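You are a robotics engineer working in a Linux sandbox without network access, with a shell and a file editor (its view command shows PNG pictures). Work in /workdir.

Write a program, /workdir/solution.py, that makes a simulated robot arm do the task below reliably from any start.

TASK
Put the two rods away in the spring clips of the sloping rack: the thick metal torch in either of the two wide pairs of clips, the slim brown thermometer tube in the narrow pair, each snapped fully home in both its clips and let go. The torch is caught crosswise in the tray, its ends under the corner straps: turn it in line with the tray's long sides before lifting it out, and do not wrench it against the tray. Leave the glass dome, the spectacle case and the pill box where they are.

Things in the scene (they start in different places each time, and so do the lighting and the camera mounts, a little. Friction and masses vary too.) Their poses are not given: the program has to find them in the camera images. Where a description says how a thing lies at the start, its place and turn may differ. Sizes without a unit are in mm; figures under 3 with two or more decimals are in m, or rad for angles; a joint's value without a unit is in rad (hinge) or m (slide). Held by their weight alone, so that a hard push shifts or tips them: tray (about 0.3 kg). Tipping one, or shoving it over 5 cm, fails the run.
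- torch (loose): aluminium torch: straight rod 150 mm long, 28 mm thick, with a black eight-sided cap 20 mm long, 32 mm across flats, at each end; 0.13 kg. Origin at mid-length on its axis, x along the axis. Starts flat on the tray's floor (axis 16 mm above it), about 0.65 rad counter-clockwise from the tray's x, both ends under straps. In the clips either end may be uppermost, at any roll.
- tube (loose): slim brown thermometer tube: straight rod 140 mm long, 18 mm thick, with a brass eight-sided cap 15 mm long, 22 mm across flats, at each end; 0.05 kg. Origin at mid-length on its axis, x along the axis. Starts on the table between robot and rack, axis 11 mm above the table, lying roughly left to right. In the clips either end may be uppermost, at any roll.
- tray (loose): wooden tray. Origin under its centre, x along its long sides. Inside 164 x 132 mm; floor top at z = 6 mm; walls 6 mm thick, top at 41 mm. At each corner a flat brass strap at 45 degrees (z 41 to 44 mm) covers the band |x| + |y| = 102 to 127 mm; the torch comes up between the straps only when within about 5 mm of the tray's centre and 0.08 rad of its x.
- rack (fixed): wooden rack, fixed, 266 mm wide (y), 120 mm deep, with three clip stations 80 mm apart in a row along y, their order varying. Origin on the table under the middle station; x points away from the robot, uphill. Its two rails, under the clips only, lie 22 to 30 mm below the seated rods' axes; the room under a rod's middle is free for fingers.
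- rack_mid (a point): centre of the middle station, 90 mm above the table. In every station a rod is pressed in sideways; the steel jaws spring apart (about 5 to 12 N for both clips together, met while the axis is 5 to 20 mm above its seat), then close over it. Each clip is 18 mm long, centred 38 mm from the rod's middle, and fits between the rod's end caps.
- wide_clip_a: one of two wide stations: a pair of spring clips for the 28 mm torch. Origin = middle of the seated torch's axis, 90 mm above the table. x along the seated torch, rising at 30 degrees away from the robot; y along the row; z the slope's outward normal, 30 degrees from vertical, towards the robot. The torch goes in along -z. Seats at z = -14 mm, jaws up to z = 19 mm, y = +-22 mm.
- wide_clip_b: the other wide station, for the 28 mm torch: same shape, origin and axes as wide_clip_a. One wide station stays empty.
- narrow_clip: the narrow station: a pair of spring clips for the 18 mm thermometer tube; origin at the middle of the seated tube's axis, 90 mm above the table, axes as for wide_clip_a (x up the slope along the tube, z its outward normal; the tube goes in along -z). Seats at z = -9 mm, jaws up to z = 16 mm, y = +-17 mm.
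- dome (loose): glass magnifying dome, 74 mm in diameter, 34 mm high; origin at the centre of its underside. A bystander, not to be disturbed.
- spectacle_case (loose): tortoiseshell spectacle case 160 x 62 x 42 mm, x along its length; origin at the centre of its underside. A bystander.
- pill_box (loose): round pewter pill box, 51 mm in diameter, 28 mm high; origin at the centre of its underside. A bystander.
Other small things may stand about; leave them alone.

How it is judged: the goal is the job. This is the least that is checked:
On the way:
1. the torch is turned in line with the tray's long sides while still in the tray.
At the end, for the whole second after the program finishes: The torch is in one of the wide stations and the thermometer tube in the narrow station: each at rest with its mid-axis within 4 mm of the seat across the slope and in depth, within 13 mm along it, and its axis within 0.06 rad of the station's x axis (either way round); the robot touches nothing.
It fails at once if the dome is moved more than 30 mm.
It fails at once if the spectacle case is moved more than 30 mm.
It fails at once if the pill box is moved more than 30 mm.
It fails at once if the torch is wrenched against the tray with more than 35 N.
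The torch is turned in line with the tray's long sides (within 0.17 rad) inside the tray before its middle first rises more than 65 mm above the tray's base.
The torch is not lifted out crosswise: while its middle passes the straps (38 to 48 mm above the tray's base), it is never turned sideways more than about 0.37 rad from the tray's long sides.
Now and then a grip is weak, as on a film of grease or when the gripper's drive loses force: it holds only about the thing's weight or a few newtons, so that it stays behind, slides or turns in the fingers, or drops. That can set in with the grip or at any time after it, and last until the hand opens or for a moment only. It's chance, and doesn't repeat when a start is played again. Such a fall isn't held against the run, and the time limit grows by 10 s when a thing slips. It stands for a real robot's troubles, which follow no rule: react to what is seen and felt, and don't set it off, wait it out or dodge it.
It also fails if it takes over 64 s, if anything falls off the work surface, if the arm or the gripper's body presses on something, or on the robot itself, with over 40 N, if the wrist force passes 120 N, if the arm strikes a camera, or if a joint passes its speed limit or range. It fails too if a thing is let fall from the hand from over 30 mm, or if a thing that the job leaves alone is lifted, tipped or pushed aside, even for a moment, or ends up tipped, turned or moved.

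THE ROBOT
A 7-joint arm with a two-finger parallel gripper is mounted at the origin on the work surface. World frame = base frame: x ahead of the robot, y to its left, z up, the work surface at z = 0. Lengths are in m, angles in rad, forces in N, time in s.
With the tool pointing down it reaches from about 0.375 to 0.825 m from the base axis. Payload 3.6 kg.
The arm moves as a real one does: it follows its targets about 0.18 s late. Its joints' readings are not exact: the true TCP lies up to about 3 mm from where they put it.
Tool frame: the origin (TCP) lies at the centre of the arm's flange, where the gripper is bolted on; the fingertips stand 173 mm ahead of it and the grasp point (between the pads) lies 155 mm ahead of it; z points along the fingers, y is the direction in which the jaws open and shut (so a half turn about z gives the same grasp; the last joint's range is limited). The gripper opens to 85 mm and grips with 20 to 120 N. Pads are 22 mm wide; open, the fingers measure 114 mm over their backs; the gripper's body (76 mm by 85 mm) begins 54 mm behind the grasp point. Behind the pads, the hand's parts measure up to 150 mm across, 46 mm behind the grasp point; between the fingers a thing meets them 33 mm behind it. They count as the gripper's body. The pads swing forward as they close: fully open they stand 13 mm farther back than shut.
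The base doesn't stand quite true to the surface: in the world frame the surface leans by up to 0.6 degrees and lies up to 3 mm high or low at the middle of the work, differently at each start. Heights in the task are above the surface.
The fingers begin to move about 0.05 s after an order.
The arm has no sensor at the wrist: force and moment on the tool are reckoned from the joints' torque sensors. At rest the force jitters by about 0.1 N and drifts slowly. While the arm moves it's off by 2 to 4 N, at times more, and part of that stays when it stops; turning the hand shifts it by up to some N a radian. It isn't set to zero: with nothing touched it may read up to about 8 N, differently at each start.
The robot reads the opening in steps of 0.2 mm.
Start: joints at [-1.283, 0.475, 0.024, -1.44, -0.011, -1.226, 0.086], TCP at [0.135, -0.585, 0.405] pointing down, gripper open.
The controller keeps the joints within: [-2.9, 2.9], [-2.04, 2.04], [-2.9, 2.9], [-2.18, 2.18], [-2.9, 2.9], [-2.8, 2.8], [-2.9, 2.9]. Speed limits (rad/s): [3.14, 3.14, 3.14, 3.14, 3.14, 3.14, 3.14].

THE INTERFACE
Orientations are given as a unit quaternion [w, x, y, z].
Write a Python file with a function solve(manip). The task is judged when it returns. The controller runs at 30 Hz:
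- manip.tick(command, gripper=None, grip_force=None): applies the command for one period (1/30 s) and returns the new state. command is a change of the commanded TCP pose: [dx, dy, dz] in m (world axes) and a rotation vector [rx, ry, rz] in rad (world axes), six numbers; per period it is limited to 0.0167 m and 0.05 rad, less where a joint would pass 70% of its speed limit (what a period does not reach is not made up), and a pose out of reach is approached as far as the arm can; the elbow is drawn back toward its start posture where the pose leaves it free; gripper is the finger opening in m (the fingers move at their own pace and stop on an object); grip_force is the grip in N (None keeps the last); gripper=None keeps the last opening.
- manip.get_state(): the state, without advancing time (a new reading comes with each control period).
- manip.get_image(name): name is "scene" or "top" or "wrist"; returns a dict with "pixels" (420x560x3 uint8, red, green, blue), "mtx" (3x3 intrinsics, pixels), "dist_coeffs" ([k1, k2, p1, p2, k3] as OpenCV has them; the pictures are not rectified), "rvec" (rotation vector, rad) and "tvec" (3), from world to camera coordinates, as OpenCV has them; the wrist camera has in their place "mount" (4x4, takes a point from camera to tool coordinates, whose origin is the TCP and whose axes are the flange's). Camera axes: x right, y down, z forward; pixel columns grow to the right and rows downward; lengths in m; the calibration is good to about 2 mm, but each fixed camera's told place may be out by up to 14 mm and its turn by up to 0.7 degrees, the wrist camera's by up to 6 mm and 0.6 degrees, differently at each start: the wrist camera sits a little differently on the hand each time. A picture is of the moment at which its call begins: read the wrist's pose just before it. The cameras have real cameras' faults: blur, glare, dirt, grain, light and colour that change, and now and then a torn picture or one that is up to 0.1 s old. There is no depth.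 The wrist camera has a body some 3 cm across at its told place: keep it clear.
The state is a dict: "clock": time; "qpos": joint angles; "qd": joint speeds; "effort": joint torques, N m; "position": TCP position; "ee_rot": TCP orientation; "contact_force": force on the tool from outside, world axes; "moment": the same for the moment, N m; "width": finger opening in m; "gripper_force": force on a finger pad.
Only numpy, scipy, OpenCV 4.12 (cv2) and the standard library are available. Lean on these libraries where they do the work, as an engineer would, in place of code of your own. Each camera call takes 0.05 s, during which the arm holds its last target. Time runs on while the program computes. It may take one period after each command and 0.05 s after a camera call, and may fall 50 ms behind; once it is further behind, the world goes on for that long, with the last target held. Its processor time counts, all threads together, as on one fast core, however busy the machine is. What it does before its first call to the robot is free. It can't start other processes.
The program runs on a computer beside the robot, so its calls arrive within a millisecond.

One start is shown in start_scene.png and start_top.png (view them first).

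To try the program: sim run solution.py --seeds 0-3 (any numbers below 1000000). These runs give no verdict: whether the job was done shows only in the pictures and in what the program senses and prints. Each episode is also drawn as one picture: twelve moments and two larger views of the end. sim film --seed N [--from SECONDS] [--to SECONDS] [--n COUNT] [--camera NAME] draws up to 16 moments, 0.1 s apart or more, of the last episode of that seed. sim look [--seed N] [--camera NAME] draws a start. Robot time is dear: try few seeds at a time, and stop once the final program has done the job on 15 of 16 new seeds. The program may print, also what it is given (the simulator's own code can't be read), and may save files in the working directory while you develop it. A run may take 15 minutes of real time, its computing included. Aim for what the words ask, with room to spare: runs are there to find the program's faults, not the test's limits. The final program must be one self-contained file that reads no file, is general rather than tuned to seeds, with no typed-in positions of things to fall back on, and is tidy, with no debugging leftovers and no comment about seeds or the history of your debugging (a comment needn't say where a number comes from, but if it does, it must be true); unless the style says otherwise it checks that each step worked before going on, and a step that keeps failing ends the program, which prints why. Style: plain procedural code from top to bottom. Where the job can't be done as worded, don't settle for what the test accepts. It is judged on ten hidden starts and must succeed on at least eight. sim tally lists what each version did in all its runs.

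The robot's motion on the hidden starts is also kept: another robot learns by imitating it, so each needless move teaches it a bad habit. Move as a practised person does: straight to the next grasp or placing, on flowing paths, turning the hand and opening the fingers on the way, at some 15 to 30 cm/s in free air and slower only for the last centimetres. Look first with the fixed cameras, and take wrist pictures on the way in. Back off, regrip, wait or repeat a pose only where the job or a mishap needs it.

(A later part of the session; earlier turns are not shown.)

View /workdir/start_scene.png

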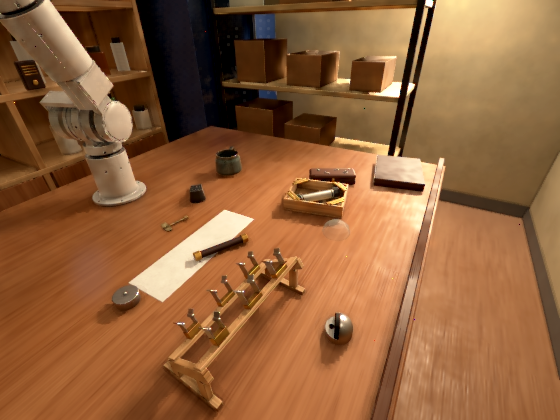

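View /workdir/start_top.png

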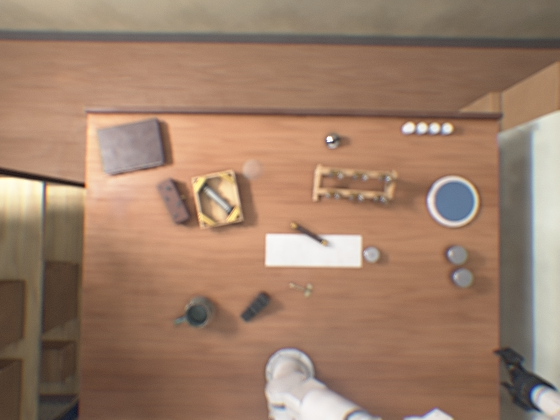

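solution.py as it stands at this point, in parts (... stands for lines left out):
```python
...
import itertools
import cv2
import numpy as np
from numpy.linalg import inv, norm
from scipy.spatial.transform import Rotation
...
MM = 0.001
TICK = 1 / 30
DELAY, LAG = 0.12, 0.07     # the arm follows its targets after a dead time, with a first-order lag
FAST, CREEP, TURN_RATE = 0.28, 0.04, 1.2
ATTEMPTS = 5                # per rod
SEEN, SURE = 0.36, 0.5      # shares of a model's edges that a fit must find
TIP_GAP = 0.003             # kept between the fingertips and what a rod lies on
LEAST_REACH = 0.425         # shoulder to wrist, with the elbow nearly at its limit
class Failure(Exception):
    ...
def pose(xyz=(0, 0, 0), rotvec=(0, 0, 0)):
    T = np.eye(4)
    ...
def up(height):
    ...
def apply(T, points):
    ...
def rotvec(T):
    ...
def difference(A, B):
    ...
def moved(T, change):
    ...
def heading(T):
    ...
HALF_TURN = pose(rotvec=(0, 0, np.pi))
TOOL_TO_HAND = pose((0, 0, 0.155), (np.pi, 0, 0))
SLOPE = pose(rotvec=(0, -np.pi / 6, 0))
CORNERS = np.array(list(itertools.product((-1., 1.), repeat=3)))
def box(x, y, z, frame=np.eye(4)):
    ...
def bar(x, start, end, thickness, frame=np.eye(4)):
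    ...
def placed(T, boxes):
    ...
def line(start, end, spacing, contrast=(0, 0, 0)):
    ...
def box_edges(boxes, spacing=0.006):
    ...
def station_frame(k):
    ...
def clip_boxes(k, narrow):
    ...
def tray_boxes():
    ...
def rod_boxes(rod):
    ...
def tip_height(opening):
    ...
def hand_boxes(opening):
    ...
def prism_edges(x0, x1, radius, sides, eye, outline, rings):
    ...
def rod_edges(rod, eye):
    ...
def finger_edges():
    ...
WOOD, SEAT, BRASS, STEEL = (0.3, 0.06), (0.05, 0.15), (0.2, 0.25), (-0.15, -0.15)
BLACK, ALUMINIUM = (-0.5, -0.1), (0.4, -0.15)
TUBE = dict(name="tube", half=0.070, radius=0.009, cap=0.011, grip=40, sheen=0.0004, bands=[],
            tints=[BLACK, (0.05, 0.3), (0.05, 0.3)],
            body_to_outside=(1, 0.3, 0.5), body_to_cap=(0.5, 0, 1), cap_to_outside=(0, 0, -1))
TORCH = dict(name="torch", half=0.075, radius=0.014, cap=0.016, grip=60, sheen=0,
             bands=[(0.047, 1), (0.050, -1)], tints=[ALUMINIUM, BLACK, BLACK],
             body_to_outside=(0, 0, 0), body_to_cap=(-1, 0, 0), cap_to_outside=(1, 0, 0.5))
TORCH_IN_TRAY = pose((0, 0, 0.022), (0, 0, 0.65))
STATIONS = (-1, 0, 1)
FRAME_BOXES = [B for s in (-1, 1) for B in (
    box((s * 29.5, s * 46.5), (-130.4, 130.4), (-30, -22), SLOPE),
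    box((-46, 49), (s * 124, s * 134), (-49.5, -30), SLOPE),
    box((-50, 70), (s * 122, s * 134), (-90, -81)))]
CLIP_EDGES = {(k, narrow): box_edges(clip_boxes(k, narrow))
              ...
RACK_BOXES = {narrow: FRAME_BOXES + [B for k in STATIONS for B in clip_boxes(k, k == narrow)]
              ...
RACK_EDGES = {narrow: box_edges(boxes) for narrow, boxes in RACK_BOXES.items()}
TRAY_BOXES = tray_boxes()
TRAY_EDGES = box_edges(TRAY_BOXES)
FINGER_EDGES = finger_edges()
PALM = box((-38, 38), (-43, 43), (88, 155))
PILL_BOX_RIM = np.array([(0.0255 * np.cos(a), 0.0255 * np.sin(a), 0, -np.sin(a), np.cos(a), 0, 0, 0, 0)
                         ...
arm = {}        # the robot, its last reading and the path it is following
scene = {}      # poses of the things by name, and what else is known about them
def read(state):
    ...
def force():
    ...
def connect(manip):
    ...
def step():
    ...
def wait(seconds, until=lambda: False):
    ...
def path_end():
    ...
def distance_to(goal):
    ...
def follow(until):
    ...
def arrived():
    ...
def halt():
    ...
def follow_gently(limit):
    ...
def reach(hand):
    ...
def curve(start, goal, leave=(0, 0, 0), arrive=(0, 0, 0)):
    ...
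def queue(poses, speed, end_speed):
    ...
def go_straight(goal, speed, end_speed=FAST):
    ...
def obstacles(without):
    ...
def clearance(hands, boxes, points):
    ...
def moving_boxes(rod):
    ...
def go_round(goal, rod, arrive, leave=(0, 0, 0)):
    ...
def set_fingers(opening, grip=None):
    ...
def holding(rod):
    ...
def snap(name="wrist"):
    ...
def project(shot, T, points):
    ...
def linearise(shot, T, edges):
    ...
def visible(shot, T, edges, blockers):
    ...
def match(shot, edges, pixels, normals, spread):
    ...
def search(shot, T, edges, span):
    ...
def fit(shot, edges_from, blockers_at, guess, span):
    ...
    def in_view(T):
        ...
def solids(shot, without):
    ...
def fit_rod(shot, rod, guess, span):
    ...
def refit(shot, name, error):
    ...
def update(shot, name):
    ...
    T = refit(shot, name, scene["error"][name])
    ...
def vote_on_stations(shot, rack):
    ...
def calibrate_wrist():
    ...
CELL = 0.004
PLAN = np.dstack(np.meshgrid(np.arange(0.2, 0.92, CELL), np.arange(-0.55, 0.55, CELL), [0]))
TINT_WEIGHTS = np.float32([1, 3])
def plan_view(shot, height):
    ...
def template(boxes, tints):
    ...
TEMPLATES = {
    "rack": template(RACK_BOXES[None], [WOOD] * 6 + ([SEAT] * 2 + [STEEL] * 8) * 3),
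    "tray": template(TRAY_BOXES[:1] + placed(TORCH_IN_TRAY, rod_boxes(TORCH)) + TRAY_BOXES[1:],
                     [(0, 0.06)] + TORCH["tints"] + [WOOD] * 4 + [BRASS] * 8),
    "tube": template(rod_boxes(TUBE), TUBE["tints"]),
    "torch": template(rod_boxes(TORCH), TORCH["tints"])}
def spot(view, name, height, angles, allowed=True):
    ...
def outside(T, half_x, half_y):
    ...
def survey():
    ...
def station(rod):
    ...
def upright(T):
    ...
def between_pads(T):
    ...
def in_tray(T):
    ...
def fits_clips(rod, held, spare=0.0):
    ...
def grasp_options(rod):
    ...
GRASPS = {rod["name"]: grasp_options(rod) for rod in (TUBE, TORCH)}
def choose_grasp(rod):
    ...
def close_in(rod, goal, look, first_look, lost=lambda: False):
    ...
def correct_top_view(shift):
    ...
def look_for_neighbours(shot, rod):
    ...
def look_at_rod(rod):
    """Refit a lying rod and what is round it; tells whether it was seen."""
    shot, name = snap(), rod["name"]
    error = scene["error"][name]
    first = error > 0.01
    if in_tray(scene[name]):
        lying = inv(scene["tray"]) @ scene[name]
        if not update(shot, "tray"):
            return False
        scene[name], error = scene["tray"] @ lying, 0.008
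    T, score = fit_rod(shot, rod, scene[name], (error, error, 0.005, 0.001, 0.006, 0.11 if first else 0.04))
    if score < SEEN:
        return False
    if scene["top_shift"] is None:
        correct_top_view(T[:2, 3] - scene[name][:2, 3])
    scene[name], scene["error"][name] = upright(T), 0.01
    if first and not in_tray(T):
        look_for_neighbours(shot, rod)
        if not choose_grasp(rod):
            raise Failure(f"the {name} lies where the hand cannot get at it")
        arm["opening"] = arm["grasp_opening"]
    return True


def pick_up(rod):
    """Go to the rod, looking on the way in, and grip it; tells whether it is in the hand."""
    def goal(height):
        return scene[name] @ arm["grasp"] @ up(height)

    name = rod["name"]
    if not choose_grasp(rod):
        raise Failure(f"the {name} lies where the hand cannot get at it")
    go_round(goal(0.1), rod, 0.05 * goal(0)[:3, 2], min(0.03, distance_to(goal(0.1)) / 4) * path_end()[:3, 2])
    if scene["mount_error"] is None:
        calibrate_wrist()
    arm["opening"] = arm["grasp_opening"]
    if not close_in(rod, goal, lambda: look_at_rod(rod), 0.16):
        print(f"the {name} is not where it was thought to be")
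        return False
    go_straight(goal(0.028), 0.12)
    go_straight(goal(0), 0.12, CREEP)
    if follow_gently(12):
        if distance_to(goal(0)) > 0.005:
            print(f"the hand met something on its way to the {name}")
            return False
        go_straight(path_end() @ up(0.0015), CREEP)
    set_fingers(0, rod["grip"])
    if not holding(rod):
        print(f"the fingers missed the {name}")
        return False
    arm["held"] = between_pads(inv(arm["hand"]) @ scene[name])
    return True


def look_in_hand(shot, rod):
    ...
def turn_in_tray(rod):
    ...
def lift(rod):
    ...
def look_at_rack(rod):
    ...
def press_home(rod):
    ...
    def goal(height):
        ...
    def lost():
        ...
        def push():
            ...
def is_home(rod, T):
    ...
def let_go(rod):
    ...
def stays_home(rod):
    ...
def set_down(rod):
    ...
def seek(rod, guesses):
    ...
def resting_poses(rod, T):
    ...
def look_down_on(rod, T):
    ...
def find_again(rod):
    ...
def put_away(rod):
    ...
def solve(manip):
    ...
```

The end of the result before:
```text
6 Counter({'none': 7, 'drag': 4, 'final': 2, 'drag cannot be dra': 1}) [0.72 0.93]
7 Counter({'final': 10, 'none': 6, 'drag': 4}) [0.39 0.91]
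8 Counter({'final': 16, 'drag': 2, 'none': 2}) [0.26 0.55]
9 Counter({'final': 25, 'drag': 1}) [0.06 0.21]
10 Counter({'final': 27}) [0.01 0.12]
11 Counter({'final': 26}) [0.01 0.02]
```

```bash
cd /workdir; python3 - <<'E'
s=open('solution.py').read()
a='''    if not choose_grasp(rod):
        raise Failure(f"the {name} lies where the hand cannot get at it")
    go_round(goal(0.1)'''
assert a in s
s=s.replace(a,'''    if not choose_grasp(rod):
        arm["grasp_opening"], arm["grasp"] = GRASPS[name][0]    # a closer look may yet show a way
    go_round(goal(0.1)''')
open('solution.py','w').write(s)
E
sim run dev.py --seeds 0,153,134,7
```

```text
seed 0: ran (23.31 s, 0.16 s of it while the program computed)
  peaks (forces smoothed over 0.04 s; joint_speed as a share of its limit): {'wrist_N': 32.93, 'joint_speed': 0.26}
  printed:
    the tube is home
    the torch is home
    log 17754 clock 22.0 votes {-1: -0.01, 0: -0.5, 1: -0.36}
seed 153: ran (9.81 s, 0.51 s of it while the program computed)
  peaks (forces smoothed over 0.04 s; joint_speed as a share of its limit): {'wrist_N': 3.04, 'joint_speed': 0.69}
  printed:
    Traceback (most recent call last):
      File "/workdir/dev.py", line 25, in solve
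        try: S.solve(M())
             ~~~~~~~^^^^^
      File "solution.py", line 1093, in solve
        put_away(rod)
        ~~~~~~~~^^^^^
      File "solution.py", line 1076, in put_away
        find_again(rod)
        ~~~~~~~~~~^^^^^
      File "/workdir/dev.py", line 23, in w
        ev.append((S.arm['clock'],n,a[0]['name'])); r=f(*a); ev.append((S.arm['clock'],n+' ->',r)); return r
                                                      ~^^^^
      File "solution.py", line 1051, in find_again
        if seek(rod, resting_poses(rod, scene[name])):
           ~~~~^^^^^^^^^^^^^^^^^^^^^^^^^^^^^^^^^^^^^^
      File "/workdir/dev.py", line 23, in w
        ev.append((S.arm['clock'],n,a[0]['name'])); r=f(*a); ev.append((S.arm['clock'],n+' ->',r)); return r
                                                      ~^^^^
      File "solution.py", line 1007, in seek
        T, score = fit_rod(shot, rod, guess, (0.015, 0.015, 0.01, 0.001, 0.14, 0.14))
                   ~~~~~~~^^^^^^^^^^^^^^^^^^^^^^^^^^^^^^^^^^^^^^^^^^^^^^^^^^^^^^^^^^^
      File "solution.py", line 546, in fit_rod
        return fit(shot, lambda eye: rod_edges(rod, eye), lambda T: others, guess, span)
      File "/workdir/dev.py", line 16, in fit
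        t=S.arm['clock']; T,sc=f0(shot,ef,bl,guess,span); import sys
                               ~~^^^^^^^^^^^^^^^^^^^^^^^
      File "solution.py", line 517, in fit
        start = search(shot, guess, edges, span)
      File "solution.py", line 501, in search
        found = cv2.remap(shot["directions"], places / 2, None, cv2.INTER_LINEAR)
    cv2.error: OpenCV(4.12.0) /io/opencv/modules/imgproc/src/imgwarp.cpp:1713: error: (-215:Assertion failed) dst.cols < SHRT_MAX && dst.rows < SHRT_MAX && src.cols < SHRT_MAX && src.rows < SHRT_MAX in function 'remap'
    
    the fingers missed the tube
    Traceback (most recent call last):
      File "/workdir/dev.py", line 25, in solve
        try: S.solve(M())
             ~~~~~~~^^^^^
      File "solution.py", line 1093, in solve
        put_away(rod)
        ~~~~~~~~^^^^^
      File "solution.py", line 1076, in put_away
        find_again(rod)
        ~~~~~~~~~~^^^^^
      File "/workdir/dev.py", line 23, in w
        ev.append((S.arm['clock'],n,a[0]['name'])); r=f(*a); ev.append((S.arm['clock'],n+' ->',r)); return r
                                                      ~^^^^
      File "solution.py", line 1051, in find_again
        if seek(rod, resting_poses(rod, scene[name])):
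           ~~~~^^^^^^^^^^^^^^^^^^^^^^^^^^^^^^^^^^^^^^
      File "/workdir/dev.py", line 23, in w
        ev.append((S.arm['clock'],n,a[0]['name'])); r=f(*a); ev.append((S.arm['clock'],n+' ->',r)); return r
                                                      ~^^^^
      File "solution.py", line 1007, in seek
        T, score = fit_rod(shot, rod, guess, (0.015, 0.015, 0.01, 0.001, 0.14, 0.14))
                   ~~~~~~~^^^^^^^^^^^^^^^^^^^^^^^^^^^^^^^^^^^^^^^^^^^^^^^^^^^^^^^^^^^
      File "solution.py", line 546, in fit_rod
        return fit(shot, lambda eye: rod_edges(rod, eye), lambda T: others, guess, span)
      File "/workdir/dev.py", line 16, in fit
        t=S.arm['clock']; T,sc=f0(shot,ef,bl,guess,span); import sys
                               ~~^^^^^^^^^^^^^^^^^^^^^^^
      File "solution.py", line 517, in fit
        start = search(shot, guess, edges, span)
      File "solution.py", line 501, in search
        found = cv2.remap(shot["directions"], places / 2, None, cv2.INTER_LINEAR)
    cv2.error: OpenCV(4.12.0) /io/opencv/modules/imgproc/src/imgwarp.cpp:1713: error: (-215:Assertion failed) dst.cols < SHRT_MAX && dst.rows < SHRT_MAX && src.cols < SHRT_MAX && src.rows < SHRT_MAX in function 'remap'
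    
    
    log 49083 clock 8.5 votes {-1: -0.08, 0: -0.0, 1: -0.07}
seed 134: ran (22.25 s, 0.28 s of it while the program computed)
  peaks (forces smoothed over 0.04 s; joint_speed as a share of its limit): {'wrist_N': 52.67, 'joint_speed': 0.35}
  printed:
    the tube is home
    the torch is home
    log 44751 clock 20.9 votes {-1: 0.41, 0: -0.42, 1: -0.38}
seed 7: ran (11.66 s, 0.29 s of it while the program computed)
  peaks (forces smoothed over 0.04 s; joint_speed as a share of its limit): {'wrist_N': 57.35, 'joint_speed': 0.24}
  printed:
    Traceback (most recent call last):
      File "/workdir/dev.py", line 25, in solve
        try: S.solve(M())
             ~~~~~~~^^^^^
      File "solution.py", line 1093, in solve
        put_away(rod)
        ~~~~~~~~^^^^^
      File "solution.py", line 1076, in put_away
        find_again(rod)
        ~~~~~~~~~~^^^^^
      File "/workdir/dev.py", line 23, in w
        ev.append((S.arm['clock'],n,a[0]['name'])); r=f(*a); ev.append((S.arm['clock'],n+' ->',r)); return r
                                                      ~^^^^
      File "solution.py", line 1051, in find_again
        if seek(rod, resting_poses(rod, scene[name])):
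           ~~~~^^^^^^^^^^^^^^^^^^^^^^^^^^^^^^^^^^^^^^
      File "/workdir/dev.py", line 23, in w
        ev.append((S.arm['clock'],n,a[0]['name'])); r=f(*a); ev.append((S.arm['clock'],n+' ->',r)); return r
                                                      ~^^^^
      File "solution.py", line 1007, in seek
        T, score = fit_rod(shot, rod, guess, (0.015, 0.015, 0.01, 0.001, 0.14, 0.14))
                   ~~~~~~~^^^^^^^^^^^^^^^^^^^^^^^^^^^^^^^^^^^^^^^^^^^^^^^^^^^^^^^^^^^
      File "solution.py", line 546, in fit_rod
        return fit(shot, lambda eye: rod_edges(rod, eye), lambda T: others, guess, span)
      File "/workdir/dev.py", line 16, in fit
        t=S.arm['clock']; T,sc=f0(shot,ef,bl,guess,span); import sys
                               ~~^^^^^^^^^^^^^^^^^^^^^^^
      File "solution.py", line 517, in fit
        start = search(shot, guess, edges, span)
      File "solution.py", line 501, in search
        found = cv2.remap(shot["directions"], places / 2, None, cv2.INTER_LINEAR)
    cv2.error: OpenCV(4.12.0) /io/opencv/modules/imgproc/src/imgwarp.cpp:1713: error: (-215:Assertion failed) dst.cols < SHRT_MAX && dst.rows < SHRT_MAX && src.cols < SHRT_MAX && src.rows < SHRT_MAX in function 'remap'
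    
    the tube is not home
    Traceback (most recent call last):
      File "/workdir/dev.py", line 25, in solve
        try: S.solve(M())
             ~~~~~~~^^^^^
      File "solution.py", line 1093, in solve
        put_away(rod)
        ~~~~~~~~^^^^^
      File "solution.py", line 1076, in put_away
        find_again(rod)
        ~~~~~~~~~~^^^^^
      File "/workdir/dev.py", line 23, in w
        ev.append((S.arm['clock'],n,a[0]['name'])); r=f(*a); ev.append((S.arm['clock'],n+' ->',r)); return r
                                                      ~^^^^
      File "solution.py", line 1051, in find_again
        if seek(rod, resting_poses(rod, scene[name])):
           ~~~~^^^^^^^^^^^^^^^^^^^^^^^^^^^^^^^^^^^^^^
      File "/workdir/dev.py", line 23, in w
        ev.append((S.arm['clock'],n,a[0]['name'])); r=f(*a); ev.append((S.arm['clock'],n+' ->',r)); return r
                                                      ~^^^^
      File "solution.py", line 1007, in seek
        T, score = fit_rod(shot, rod, guess, (0.015, 0.015, 0.01, 0.001, 0.14, 0.14))
                   ~~~~~~~^^^^^^^^^^^^^^^^^^^^^^^^^^^^^^^^^^^^^^^^^^^^^^^^^^^^^^^^^^^
      File "solution.py", line 546, in fit_rod
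        return fit(shot, lambda eye: rod_edges(rod, eye), lambda T: others, guess, span)
      File "/workdir/dev.py", line 16, in fit
        t=S.arm['clock']; T,sc=f0(shot,ef,bl,guess,span); import sys
                               ~~^^^^^^^^^^^^^^^^^^^^^^^
      File "solution.py", line 517, in fit
        start = search(shot, guess, edges, span)
      File "solution.py", line 501, in search
        found = cv2.remap(shot["directions"], places / 2, None, cv2.INTER_LINEAR)
    cv2.error: OpenCV(4.12.0) /io/opencv/modules/imgproc/src/imgwarp.cpp:1713: error: (-215:Assertion failed) dst.cols < SHRT_MAX && dst.rows < SHRT_MAX && src.cols < SHRT_MAX && src.rows < SHRT_MAX in function 'remap'
    
    
    log 6102 clock 10.3 votes {-1: -0.49, 0: -0.8, 1: 0.52}
seed 0 drawn, picture: /workdir/pics/film_25_0.png
seed 7 drawn, picture: /workdir/pics/film_25_7.png
seed 134 drawn, picture: /workdir/pics/film_25_134.png
seed 153 drawn, picture: /workdir/pics/film_25_153.png
4 run
```

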